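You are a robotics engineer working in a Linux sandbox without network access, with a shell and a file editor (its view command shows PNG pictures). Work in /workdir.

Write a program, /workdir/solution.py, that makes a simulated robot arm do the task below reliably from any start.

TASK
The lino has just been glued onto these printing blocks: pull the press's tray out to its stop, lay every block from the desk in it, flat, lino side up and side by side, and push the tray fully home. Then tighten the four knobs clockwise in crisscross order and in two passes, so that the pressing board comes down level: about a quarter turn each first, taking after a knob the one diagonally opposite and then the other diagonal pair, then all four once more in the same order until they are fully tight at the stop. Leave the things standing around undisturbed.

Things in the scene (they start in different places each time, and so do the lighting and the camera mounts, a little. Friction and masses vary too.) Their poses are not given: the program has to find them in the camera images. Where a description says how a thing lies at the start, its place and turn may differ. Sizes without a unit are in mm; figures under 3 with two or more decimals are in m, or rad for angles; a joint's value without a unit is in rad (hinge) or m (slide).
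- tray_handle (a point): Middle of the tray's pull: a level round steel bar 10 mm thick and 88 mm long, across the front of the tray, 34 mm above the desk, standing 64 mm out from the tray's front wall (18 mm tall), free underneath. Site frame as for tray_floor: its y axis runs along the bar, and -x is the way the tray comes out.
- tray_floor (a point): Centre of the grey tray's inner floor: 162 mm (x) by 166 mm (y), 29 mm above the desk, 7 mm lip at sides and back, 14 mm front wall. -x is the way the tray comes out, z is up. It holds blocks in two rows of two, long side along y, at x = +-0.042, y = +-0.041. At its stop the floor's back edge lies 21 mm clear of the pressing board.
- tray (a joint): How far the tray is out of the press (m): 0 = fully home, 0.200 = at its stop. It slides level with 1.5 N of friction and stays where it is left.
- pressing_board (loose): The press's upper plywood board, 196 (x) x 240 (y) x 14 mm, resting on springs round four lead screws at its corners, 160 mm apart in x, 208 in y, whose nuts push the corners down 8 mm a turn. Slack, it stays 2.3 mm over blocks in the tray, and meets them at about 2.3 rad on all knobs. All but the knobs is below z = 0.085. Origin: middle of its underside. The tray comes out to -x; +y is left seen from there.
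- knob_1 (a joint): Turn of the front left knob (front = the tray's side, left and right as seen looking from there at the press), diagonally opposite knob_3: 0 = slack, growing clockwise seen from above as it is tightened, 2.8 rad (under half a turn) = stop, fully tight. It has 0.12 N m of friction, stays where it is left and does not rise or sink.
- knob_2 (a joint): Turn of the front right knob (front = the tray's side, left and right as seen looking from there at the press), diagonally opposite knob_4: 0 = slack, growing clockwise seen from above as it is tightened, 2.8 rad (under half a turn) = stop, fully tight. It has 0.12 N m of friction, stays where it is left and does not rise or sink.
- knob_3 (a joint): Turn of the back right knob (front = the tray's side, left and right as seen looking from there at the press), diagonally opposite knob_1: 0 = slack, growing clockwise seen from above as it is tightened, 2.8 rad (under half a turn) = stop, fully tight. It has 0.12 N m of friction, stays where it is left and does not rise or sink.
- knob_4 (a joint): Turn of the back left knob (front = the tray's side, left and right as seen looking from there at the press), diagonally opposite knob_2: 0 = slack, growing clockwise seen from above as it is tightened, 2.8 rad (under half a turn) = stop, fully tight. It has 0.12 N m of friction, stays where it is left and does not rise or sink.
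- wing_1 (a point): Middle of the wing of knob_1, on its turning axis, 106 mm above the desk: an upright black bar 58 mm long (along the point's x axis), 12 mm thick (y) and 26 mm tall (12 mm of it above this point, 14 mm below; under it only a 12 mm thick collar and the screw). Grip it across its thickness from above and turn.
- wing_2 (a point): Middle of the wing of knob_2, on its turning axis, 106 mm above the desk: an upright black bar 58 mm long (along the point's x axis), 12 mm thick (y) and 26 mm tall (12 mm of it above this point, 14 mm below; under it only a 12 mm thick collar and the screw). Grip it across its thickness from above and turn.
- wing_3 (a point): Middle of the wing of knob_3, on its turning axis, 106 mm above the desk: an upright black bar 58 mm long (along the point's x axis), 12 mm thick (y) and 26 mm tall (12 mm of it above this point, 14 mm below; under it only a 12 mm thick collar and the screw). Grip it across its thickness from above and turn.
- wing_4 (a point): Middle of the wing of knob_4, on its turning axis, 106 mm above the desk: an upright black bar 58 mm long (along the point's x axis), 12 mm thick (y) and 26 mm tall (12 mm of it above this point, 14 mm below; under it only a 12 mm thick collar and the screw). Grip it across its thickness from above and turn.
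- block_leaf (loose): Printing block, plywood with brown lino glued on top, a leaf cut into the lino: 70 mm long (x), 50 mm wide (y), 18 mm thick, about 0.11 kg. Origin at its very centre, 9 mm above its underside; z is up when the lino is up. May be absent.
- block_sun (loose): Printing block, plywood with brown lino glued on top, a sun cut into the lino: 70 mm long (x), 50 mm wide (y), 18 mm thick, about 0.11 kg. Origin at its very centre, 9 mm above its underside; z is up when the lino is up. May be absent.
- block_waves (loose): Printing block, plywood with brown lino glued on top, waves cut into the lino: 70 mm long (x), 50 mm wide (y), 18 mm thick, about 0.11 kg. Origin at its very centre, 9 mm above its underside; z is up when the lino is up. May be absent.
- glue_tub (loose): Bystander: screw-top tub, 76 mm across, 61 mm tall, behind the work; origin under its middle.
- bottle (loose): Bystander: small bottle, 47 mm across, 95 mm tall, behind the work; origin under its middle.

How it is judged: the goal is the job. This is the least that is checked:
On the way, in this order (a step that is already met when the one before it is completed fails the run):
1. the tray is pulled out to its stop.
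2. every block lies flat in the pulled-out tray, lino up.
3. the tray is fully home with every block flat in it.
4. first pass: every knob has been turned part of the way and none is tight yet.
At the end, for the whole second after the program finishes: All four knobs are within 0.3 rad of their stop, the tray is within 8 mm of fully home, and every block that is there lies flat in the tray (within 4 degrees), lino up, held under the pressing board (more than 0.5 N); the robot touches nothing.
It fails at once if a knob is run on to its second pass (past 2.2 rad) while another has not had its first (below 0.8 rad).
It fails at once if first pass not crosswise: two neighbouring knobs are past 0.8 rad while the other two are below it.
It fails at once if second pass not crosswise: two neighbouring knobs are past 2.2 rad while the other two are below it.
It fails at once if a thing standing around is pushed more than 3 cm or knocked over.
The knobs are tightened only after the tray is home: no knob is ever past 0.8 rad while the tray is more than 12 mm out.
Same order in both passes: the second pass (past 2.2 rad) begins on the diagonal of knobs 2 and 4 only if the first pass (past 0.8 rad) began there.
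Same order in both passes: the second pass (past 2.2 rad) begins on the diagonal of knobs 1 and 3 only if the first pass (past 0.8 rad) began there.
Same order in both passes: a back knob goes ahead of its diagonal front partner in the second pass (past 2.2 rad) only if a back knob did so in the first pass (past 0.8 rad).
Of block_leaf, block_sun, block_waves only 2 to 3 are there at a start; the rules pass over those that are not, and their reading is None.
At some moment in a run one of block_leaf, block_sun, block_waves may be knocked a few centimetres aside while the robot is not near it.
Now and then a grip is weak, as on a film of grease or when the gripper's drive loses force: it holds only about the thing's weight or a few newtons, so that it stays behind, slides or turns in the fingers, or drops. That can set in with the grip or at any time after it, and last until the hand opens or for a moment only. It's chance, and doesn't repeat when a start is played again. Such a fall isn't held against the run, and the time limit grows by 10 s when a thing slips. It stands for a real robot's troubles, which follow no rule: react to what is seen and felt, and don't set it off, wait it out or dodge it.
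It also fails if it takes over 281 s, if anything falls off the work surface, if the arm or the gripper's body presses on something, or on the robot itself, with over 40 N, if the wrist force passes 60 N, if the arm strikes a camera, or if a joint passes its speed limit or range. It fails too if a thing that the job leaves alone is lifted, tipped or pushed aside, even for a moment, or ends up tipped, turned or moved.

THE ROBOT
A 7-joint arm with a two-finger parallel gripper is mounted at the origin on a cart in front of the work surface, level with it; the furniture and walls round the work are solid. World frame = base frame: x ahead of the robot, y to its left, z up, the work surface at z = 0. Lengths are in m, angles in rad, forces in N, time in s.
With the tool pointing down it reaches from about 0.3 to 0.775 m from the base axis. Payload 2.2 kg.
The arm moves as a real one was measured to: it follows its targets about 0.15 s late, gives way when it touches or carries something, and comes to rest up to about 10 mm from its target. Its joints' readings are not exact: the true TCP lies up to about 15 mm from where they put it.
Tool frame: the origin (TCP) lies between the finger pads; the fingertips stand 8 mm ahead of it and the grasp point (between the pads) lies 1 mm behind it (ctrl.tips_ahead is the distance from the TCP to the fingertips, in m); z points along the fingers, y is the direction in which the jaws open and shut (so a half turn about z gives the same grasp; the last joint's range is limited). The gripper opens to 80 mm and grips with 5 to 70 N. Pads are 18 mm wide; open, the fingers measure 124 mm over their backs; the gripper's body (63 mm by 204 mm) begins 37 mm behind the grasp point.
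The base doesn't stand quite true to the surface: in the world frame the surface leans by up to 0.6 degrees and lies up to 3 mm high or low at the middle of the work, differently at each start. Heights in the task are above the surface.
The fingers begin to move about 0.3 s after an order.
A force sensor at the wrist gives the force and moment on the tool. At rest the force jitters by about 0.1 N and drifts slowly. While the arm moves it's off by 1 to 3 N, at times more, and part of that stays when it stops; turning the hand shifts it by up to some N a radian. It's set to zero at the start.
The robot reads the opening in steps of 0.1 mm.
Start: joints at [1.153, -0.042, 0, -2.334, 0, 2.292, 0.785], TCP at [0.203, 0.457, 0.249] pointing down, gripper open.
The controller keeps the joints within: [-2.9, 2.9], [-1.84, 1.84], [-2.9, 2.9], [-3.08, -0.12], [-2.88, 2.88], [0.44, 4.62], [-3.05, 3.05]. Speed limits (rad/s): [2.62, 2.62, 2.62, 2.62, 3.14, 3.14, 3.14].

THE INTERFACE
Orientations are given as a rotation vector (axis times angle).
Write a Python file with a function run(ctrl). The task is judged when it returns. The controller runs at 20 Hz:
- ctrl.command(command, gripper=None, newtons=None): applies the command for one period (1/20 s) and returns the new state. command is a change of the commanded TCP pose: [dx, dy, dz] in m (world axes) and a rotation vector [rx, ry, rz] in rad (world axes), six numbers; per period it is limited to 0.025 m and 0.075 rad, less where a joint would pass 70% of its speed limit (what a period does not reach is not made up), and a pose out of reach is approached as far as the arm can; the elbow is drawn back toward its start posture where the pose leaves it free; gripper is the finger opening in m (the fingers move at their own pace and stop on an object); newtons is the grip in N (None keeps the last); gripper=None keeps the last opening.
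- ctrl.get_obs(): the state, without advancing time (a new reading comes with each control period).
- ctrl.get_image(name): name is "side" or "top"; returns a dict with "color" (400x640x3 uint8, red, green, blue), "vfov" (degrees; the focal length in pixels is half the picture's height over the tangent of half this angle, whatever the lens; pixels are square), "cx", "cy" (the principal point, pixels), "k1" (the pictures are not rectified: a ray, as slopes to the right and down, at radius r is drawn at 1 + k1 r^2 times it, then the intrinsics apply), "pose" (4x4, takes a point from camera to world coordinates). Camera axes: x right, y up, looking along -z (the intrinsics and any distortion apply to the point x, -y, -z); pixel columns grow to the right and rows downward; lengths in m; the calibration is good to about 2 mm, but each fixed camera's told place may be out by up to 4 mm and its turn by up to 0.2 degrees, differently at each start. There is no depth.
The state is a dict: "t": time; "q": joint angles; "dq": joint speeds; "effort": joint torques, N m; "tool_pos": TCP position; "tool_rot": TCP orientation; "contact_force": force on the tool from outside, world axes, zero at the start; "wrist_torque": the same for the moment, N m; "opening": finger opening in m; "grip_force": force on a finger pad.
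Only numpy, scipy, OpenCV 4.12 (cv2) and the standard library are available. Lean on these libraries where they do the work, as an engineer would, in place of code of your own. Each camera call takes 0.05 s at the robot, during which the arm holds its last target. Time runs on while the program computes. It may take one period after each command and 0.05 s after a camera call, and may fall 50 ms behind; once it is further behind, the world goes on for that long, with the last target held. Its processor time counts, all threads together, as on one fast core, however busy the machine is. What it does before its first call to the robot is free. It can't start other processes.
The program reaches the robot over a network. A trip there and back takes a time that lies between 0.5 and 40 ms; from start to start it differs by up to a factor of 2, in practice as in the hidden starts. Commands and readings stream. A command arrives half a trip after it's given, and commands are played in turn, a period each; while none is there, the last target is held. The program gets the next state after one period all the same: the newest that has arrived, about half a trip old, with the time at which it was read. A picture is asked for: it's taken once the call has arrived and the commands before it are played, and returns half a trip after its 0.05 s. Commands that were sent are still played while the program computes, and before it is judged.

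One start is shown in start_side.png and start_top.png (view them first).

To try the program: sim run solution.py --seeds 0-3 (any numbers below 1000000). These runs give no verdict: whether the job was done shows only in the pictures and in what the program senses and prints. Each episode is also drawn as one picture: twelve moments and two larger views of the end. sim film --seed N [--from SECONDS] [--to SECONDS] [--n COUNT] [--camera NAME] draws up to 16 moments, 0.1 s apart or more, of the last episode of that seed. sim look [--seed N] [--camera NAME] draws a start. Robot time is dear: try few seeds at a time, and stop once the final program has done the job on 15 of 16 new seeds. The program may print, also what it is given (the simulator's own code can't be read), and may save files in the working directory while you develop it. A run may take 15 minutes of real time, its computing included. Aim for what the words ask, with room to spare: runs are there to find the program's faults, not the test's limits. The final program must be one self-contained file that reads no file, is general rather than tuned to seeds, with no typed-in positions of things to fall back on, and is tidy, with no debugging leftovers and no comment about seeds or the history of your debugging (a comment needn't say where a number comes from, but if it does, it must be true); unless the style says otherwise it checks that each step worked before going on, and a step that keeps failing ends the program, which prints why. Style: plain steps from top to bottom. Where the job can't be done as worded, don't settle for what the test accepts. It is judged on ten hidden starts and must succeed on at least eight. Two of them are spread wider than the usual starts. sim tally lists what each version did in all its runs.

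View /workdir/start_side.png

View /workdir/start_top.png

```bash
cd /workdir; ls -la; sim --help; sim run --help; sim look --help; sim film --help; nproc; python3 -V
```

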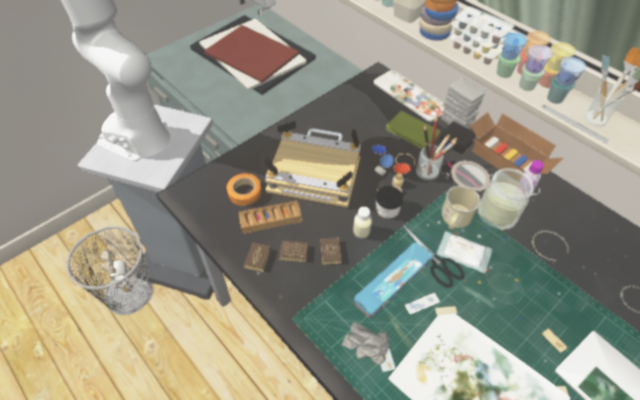

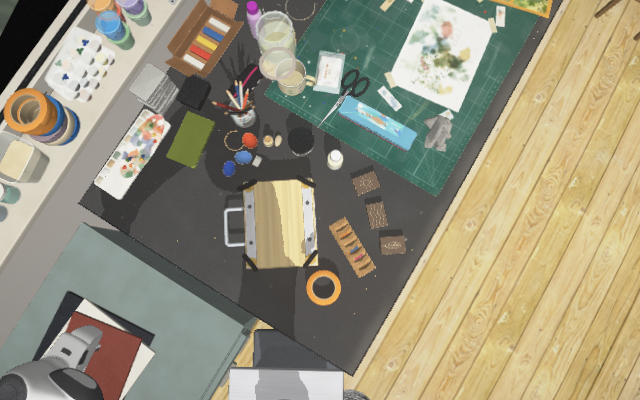

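```text
total 724
drwxr-xr-x  3 agent agent   4096 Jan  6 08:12 .
drwxr-xr-x 23 root  root    4096 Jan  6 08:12 ..
drwxr-xr-x  2 agent agent   4096 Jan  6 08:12 pics
-rw-r--r--  1 agent agent 314840 Jan  1  1970 start_side.png
-rw-r--r--  1 agent agent 413138 Jan  1  1970 start_top.png
usage: sim [-h] {run,look,film,tally} ...

positional arguments:
  {run,look,film,tally}

options:
  -h, --help            show this help message and exit
usage: sim run [-h] [--seeds SEEDS] [--film] program

positional arguments:
  program

options:
  -h, --help     show this help message and exit
  --seeds SEEDS
  --film
usage: sim look [-h] [--seed SEED] [--camera CAMERA]

options:
  -h, --help       show this help message and exit
  --seed SEED
  --camera CAMERA
usage: sim film [-h] [--seed SEED] [--from START] [--to STOP] [--n N]
                [--camera CAMERA]

options:
  -h, --help       show this help message and exit
  --seed SEED
  --from START
  --to STOP
  --n N
  --camera CAMERA
4
Python 3.13.15
```

```bash
cd /workdir; for s in 0 1 2 3 4 5; do sim look --seed $s; done; ls pics; sim tally
```

```text
picture: /workdir/pics/look_1.png
picture: /workdir/pics/look_2.png
picture: /workdir/pics/look_3.png
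picture: /workdir/pics/look_4.png
picture: /workdir/pics/look_5.png
picture: /workdir/pics/look_6.png
look_1.png
look_2.png
look_3.png
look_4.png
look_5.png
look_6.png
no runs yet
```

View /workdir/pics/look_1.png

```bash
cd /workdir; python3 -c "
import cv2
for i in range(1,7): print(cv2.imread(f'pics/look_{i}.png').shape)
"; python3 -c "import matplotlib" ; pip list 2>/dev/null
```

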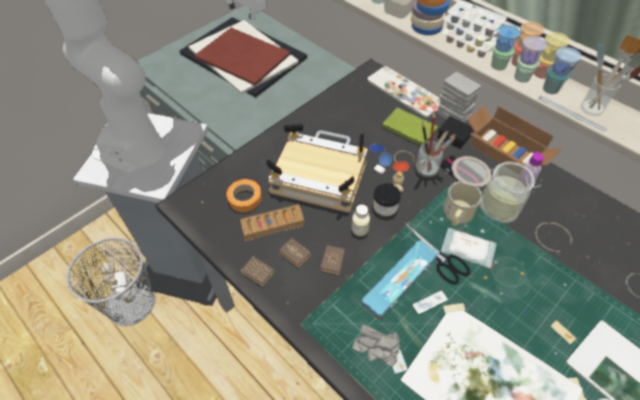

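```text
(400, 640, 3)
(400, 640, 3)
(400, 640, 3)
(400, 640, 3)
(400, 640, 3)
(400, 640, 3)
Traceback (most recent call last):
  File "<string>", line 1, in <module>
    import matplotlib
ModuleNotFoundError: No module named 'matplotlib'
```

```bash
cd /workdir; mkdir -p data; cat > cap.py <<'E'
import pickle, time, os, glob
def run(ctrl):
    d={'obs':ctrl.get_obs()}
    for n in ('top','side'):
        d[n]=[ctrl.get_image(n) for _ in range(3)]
        print(n,{k:v for k,v in d[n][0].items() if k!='color'})
    print(d['obs'], ctrl.tips_ahead, [a for a in dir(ctrl) if not a.startswith('_')])
    pickle.dump(d,open('data/cap_%d.pkl'%time.time_ns(),'wb'))
E
sim run cap.py --seeds 0-1; ls data
```

```text
seed 0: ran (1.65 s)
  peaks (forces smoothed over 0.04 s; joint_speed as a share of its limit): {'wrist_N': 0.03, 'joint_speed': 0.0}
  printed:
    top {'vfov': 45.328948429468085, 'cx': 318.55515952957467, 'cy': 191.23946358069844, 'k1': -0.06570236338627189, 'pose': array([[ 0.00405401,  0.98985945, -0.14199236,  0.4454333 ],
           [-0.99998628,  0.00354185, -0.00385946, -0.06839378],
           [-0.00331741,  0.14200606,  0.98986023,  1.39292654],
           [ 0.        ,  0.        ,  0.        ,  1.        ]])}
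    side {'vfov': 44.88341481364029, 'cx': 322.55860331538435, 'cy': 193.1014263575662, 'k1': 0.020647856598751634, 'pose': array([[ 0.96647523, -0.19512839,  0.1668848 ,  0.83023981],
           [ 0.25646477,  0.7647954 , -0.59102776, -0.86166713],
           [-0.01230643,  0.61401377,  0.78919937,  1.12400171],
           [ 0.        ,  0.        ,  0.        ,  1.        ]])}
    {'t': 0.0, 'q': array([ 1.15289069e+00, -4.23503265e-02,  1.17745680e-04, -2.33630198e+00,
           -1.17558711e-07,  2.29235517e+00,  7.85417610e-01]), 'dq': array([-0.00130888, -0.00020321, -0.0011471 , -0.0002196 ,  0.00044194,
            0.00209217,  0.00015914]), 'effort': array([ -0.07428094, -27.14086969,  -0.09877326,  21.01344002,
             0.46350445,   2.36815704,   0.0489327 ]), 'tool_pos': array([0.20254473, 0.4562609 , 0.24860794]), 'tool_rot': array([ 2.63311134e+00,  1.71196693e+00, -2.09748835e-03]), 'contact_force': array([0., 0., 0.]), 'wrist_torque': array([-0.00266473, -0.00172365, -0.00400818]), 'grip_force': 0.0, 'opening': 0.08054599999999999} 0.008 ['MotionError', 'command', 'get_image', 'get_obs', 'tips_ahead']
seed 1: ran (1.65 s)
  peaks (forces smoothed over 0.04 s; joint_speed as a share of its limit): {'wrist_N': 0.04, 'joint_speed': 0.0}
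  printed:
    top {'vfov': 45.328948429468085, 'cx': 318.55515952957467, 'cy': 191.23946358069844, 'k1': -0.06570236338627189, 'pose': array([[-0.01921185,  0.99381636, -0.10936156,  0.458934  ],
           [-0.9997948 , -0.01839349,  0.00848701, -0.07132654],
           [ 0.00642299,  0.10950217,  0.9939658 ,  1.38851374],
           [ 0.        ,  0.        ,  0.        ,  1.        ]])}
    side {'vfov': 44.88341481364029, 'cx': 322.55860331538435, 'cy': 193.1014263575662, 'k1': 0.020647856598751634, 'pose': array([[ 0.95752811, -0.22328892,  0.18243349,  0.85708138],
           [ 0.28794561,  0.77356896, -0.56451607, -0.84956969],
           [-0.0150747 ,  0.59307093,  0.80500909,  1.14705017],
           [ 0.        ,  0.        ,  0.        ,  1.        ]])}
    {'t': 0.0, 'q': array([ 1.15290217e+00, -4.23360141e-02,  1.02079218e-04, -2.33630864e+00,
            2.96349557e-06,  2.29238223e+00,  7.85395310e-01]), 'dq': array([-0.00114713,  0.00039174,  0.00157444,  0.00157426,  0.00106829,
            0.00075613,  0.00038273]), 'effort': array([ -0.21643406, -26.93361918,  -0.23921656,  21.12114551,
             0.47786175,   2.38801538,   0.04855733]), 'tool_pos': array([0.20254704, 0.45626186, 0.2486003 ]), 'tool_rot': array([ 2.63310245e+00,  1.71199130e+00, -2.09204482e-03]), 'contact_force': array([0., 0., 0.]), 'wrist_torque': array([ 0.00395531, -0.00904958,  0.00267741]), 'grip_force': 0.0, 'opening': 0.08054599999999999} 0.008 ['MotionError', 'command', 'get_image', 'get_obs', 'tips_ahead']
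2 run
cap_1799223246335979206.pkl
cap_1799223246337995288.pkl
```

```bash
cd /workdir; rm data/*; sed -i '/print/d' cap.py; for s in $(seq 0 23); do sim run cap.py --seeds $s >/dev/null; mv data/cap_1*.pkl data/s$s.pkl; done; ls data
cat > geo.py <<'E'
import numpy as np, cv2, pickle
def load(s): return pickle.load(open(f'data/s{s}.pkl','rb'))
def project(im,P):
    P=np.asarray(P,float); T=im['pose']; c=(P-T[:3,3])@T[:3,:3]
    x=c[...,0]/-c[...,2]; y=c[...,1]/c[...,2]
    f=200/np.tan(np.radians(im['vfov'])/2); k=f*(1+im['k1']*(x*x+y*y))
    return np.stack([im['cx']+k*x,im['cy']+k*y],-1)
def ortho(im,z,x0=0.2,x1=0.85,y0=-0.45,y1=0.4,res=0.001,img=None):
    xs=np.arange(x1,x0,-res); ys=np.arange(y1,y0,-res)
    X,Y=np.meshgrid(xs,ys,indexing='ij')
    uv=project(im,np.stack([X,Y,np.full_like(X,z)],-1)).astype(np.float32)
    return cv2.remap(im['color'] if img is None else img,uv[...,0],uv[...,1],cv2.INTER_CUBIC)
E
python3 -c "
from geo import *
for g in range(2):
  t=[ortho(load(s)['top'][0],0.02,res=0.0016) for s in range(12*g,12*g+12)]
  cv2.imwrite(f'm{g}.png',np.vstack([np.hstack(t[i:i+3]) for i in (0,3,6,9)])[...,::-1])
"
```

View /workdir/m0.png

View /workdir/m1.png

```text
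s0.pkl
s1.pkl
s10.pkl
s11.pkl
s12.pkl
s13.pkl
s14.pkl
s15.pkl
s16.pkl
s17.pkl
s18.pkl
s19.pkl
s2.pkl
s20.pkl
s21.pkl
s22.pkl
s23.pkl
s3.pkl
s4.pkl
s5.pkl
s6.pkl
s7.pkl
s8.pkl
s9.pkl
```

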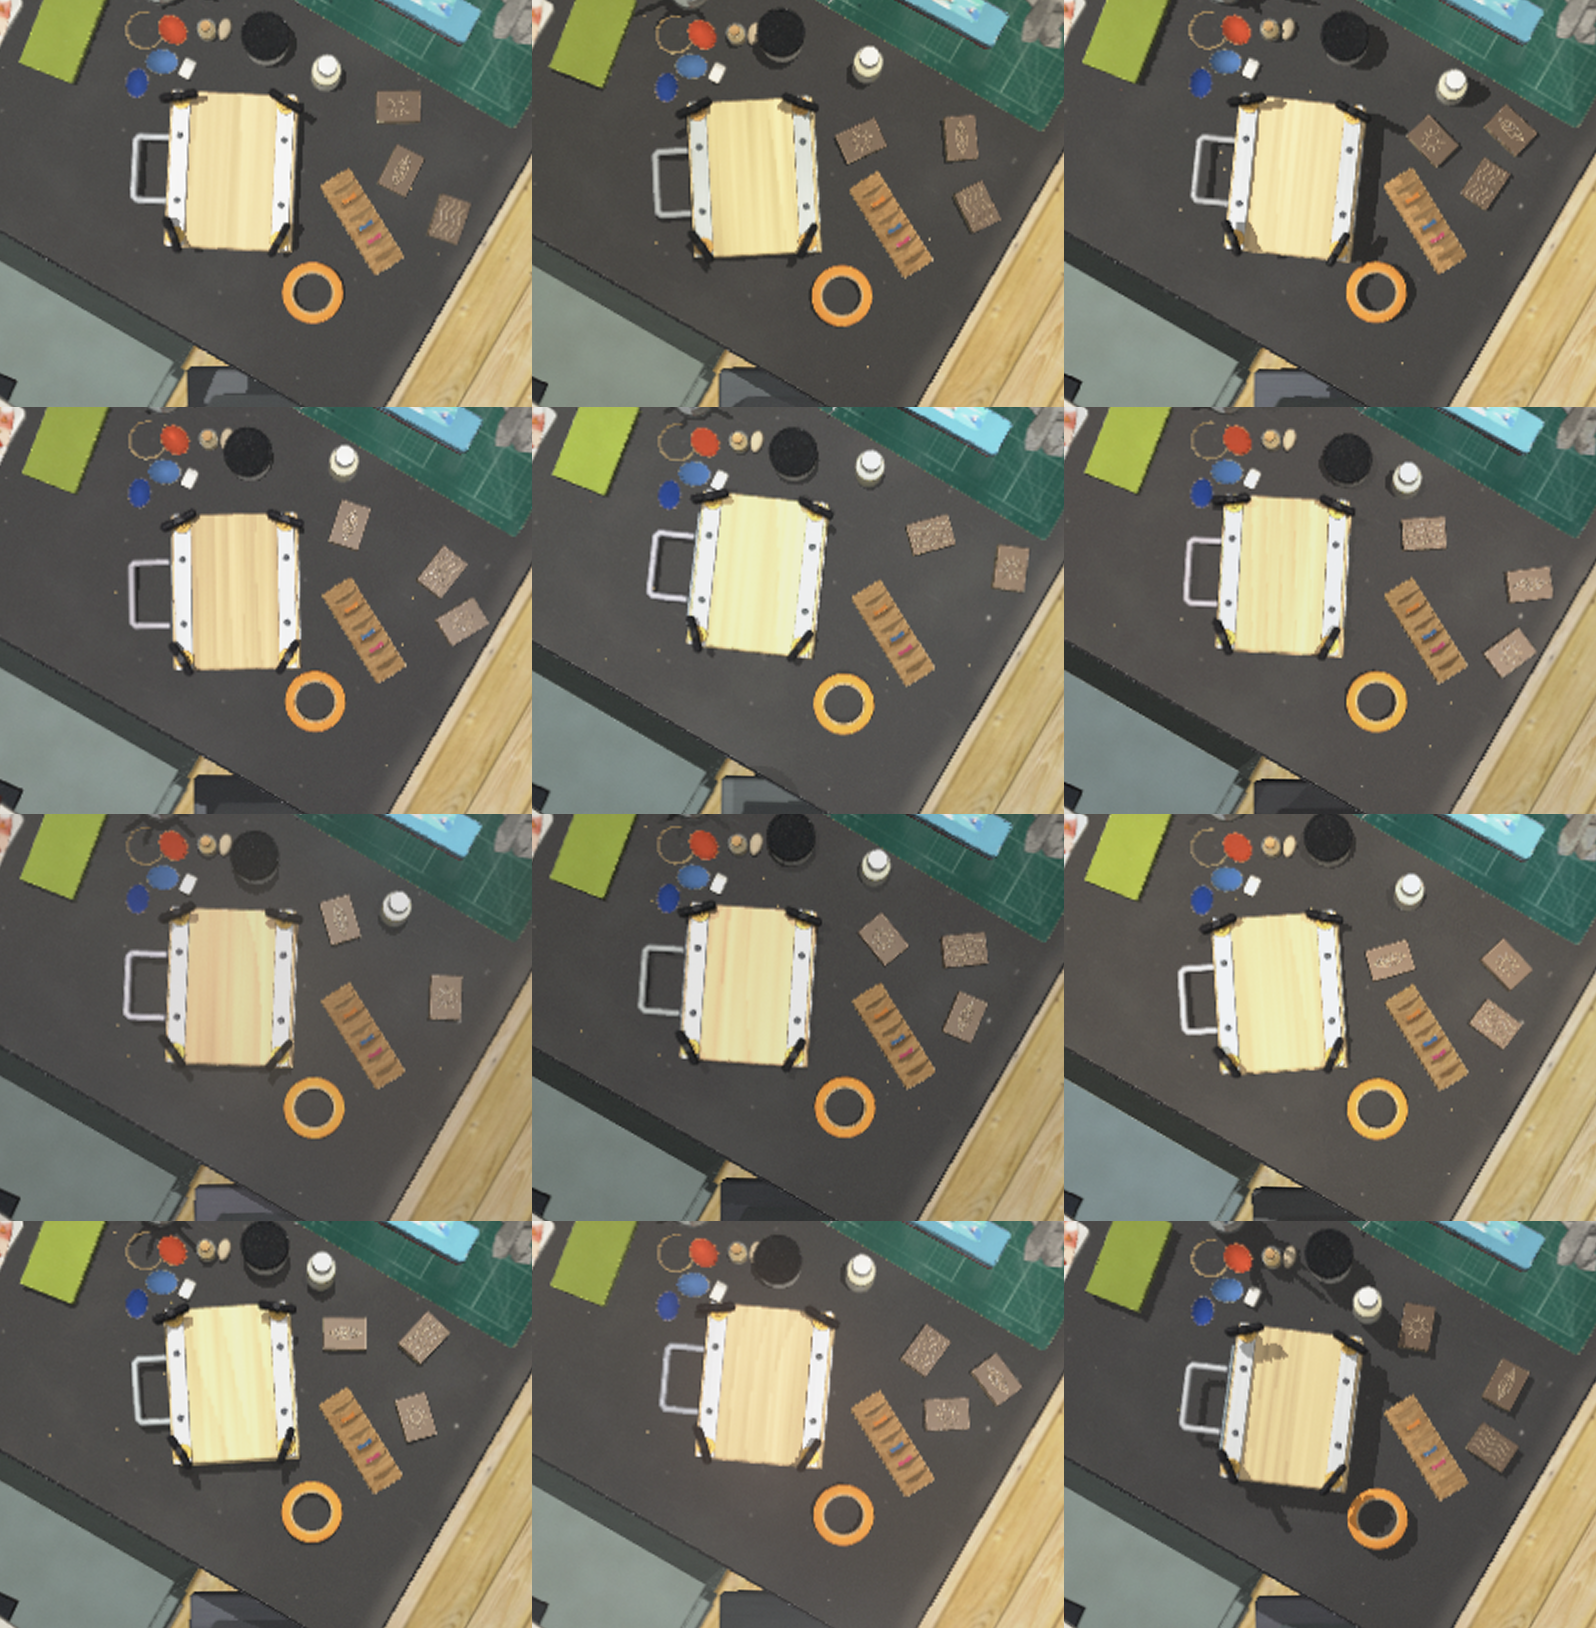

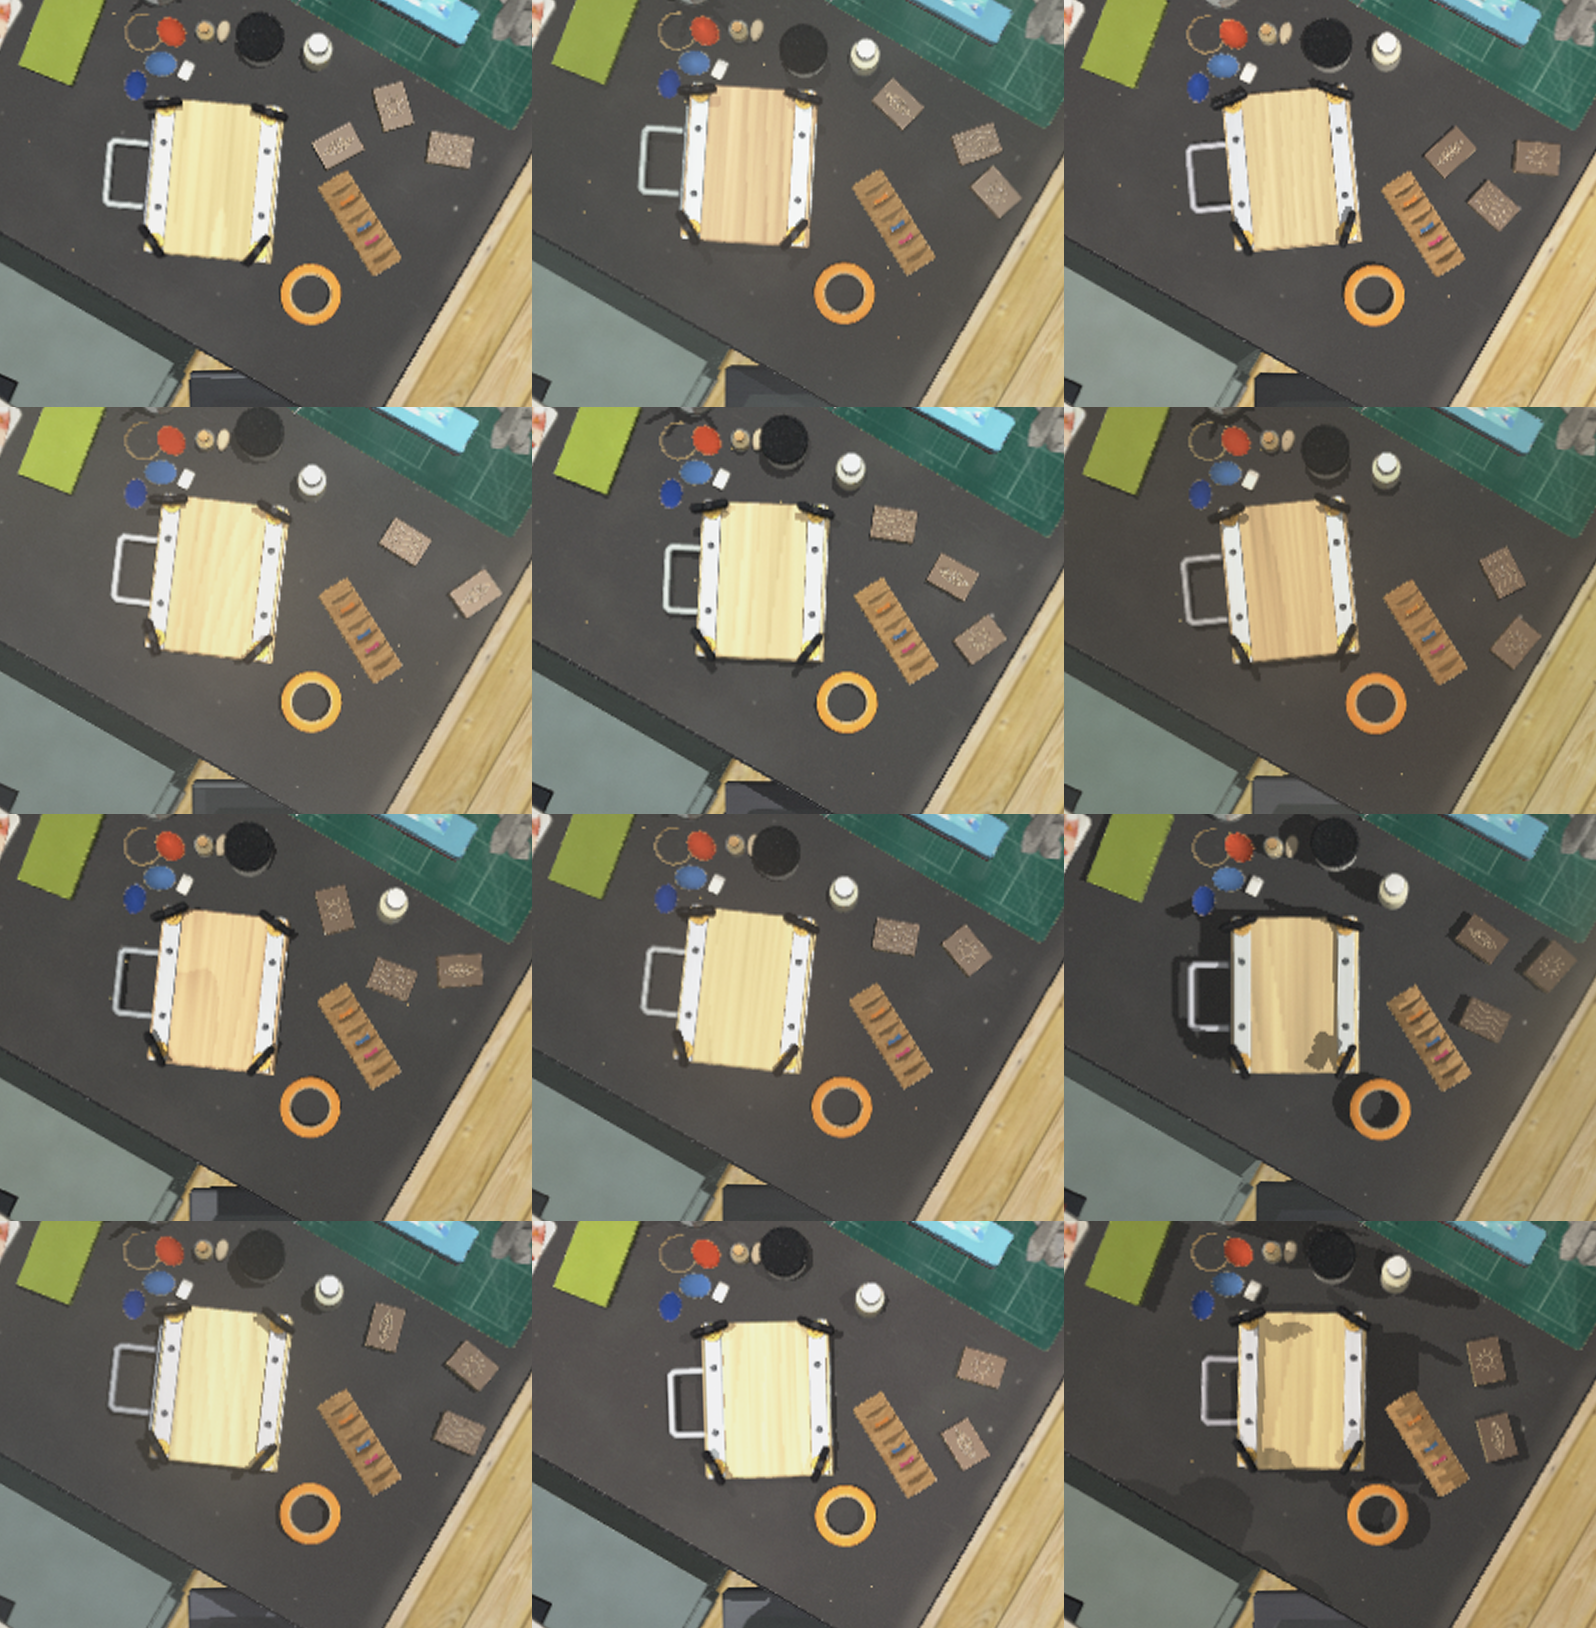

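```bash
cd /workdir; python3 -c "
from geo import *
r=[]
for s in (0,20,10):
  d=load(s); t=[]
  for c in ('top','side'):
    img=np.mean([i['color'] for i in d[c]],0).astype(np.uint8)
    t.append(ortho(d[c][0],0.08,0.36,0.76,-0.17,0.25,0.0006,img))
  r.append(np.hstack(t))
  print(np.std([i['color'].astype(float) for i in d['top']],0).mean())
cv2.imwrite('a.png',np.vstack(r)[...,::-1])
d=load(0); cv2.imwrite('b.png',cv2.resize(d['side'][0]['color'][100:300,200:420,::-1],None,fx=6,fy=6,interpolation=cv2.INTER_CUBIC))
"
```

View /workdir/a.png

View /workdir/b.png

```text
0.59375221784081
0.6267557804105012
0.5753068950932745
```

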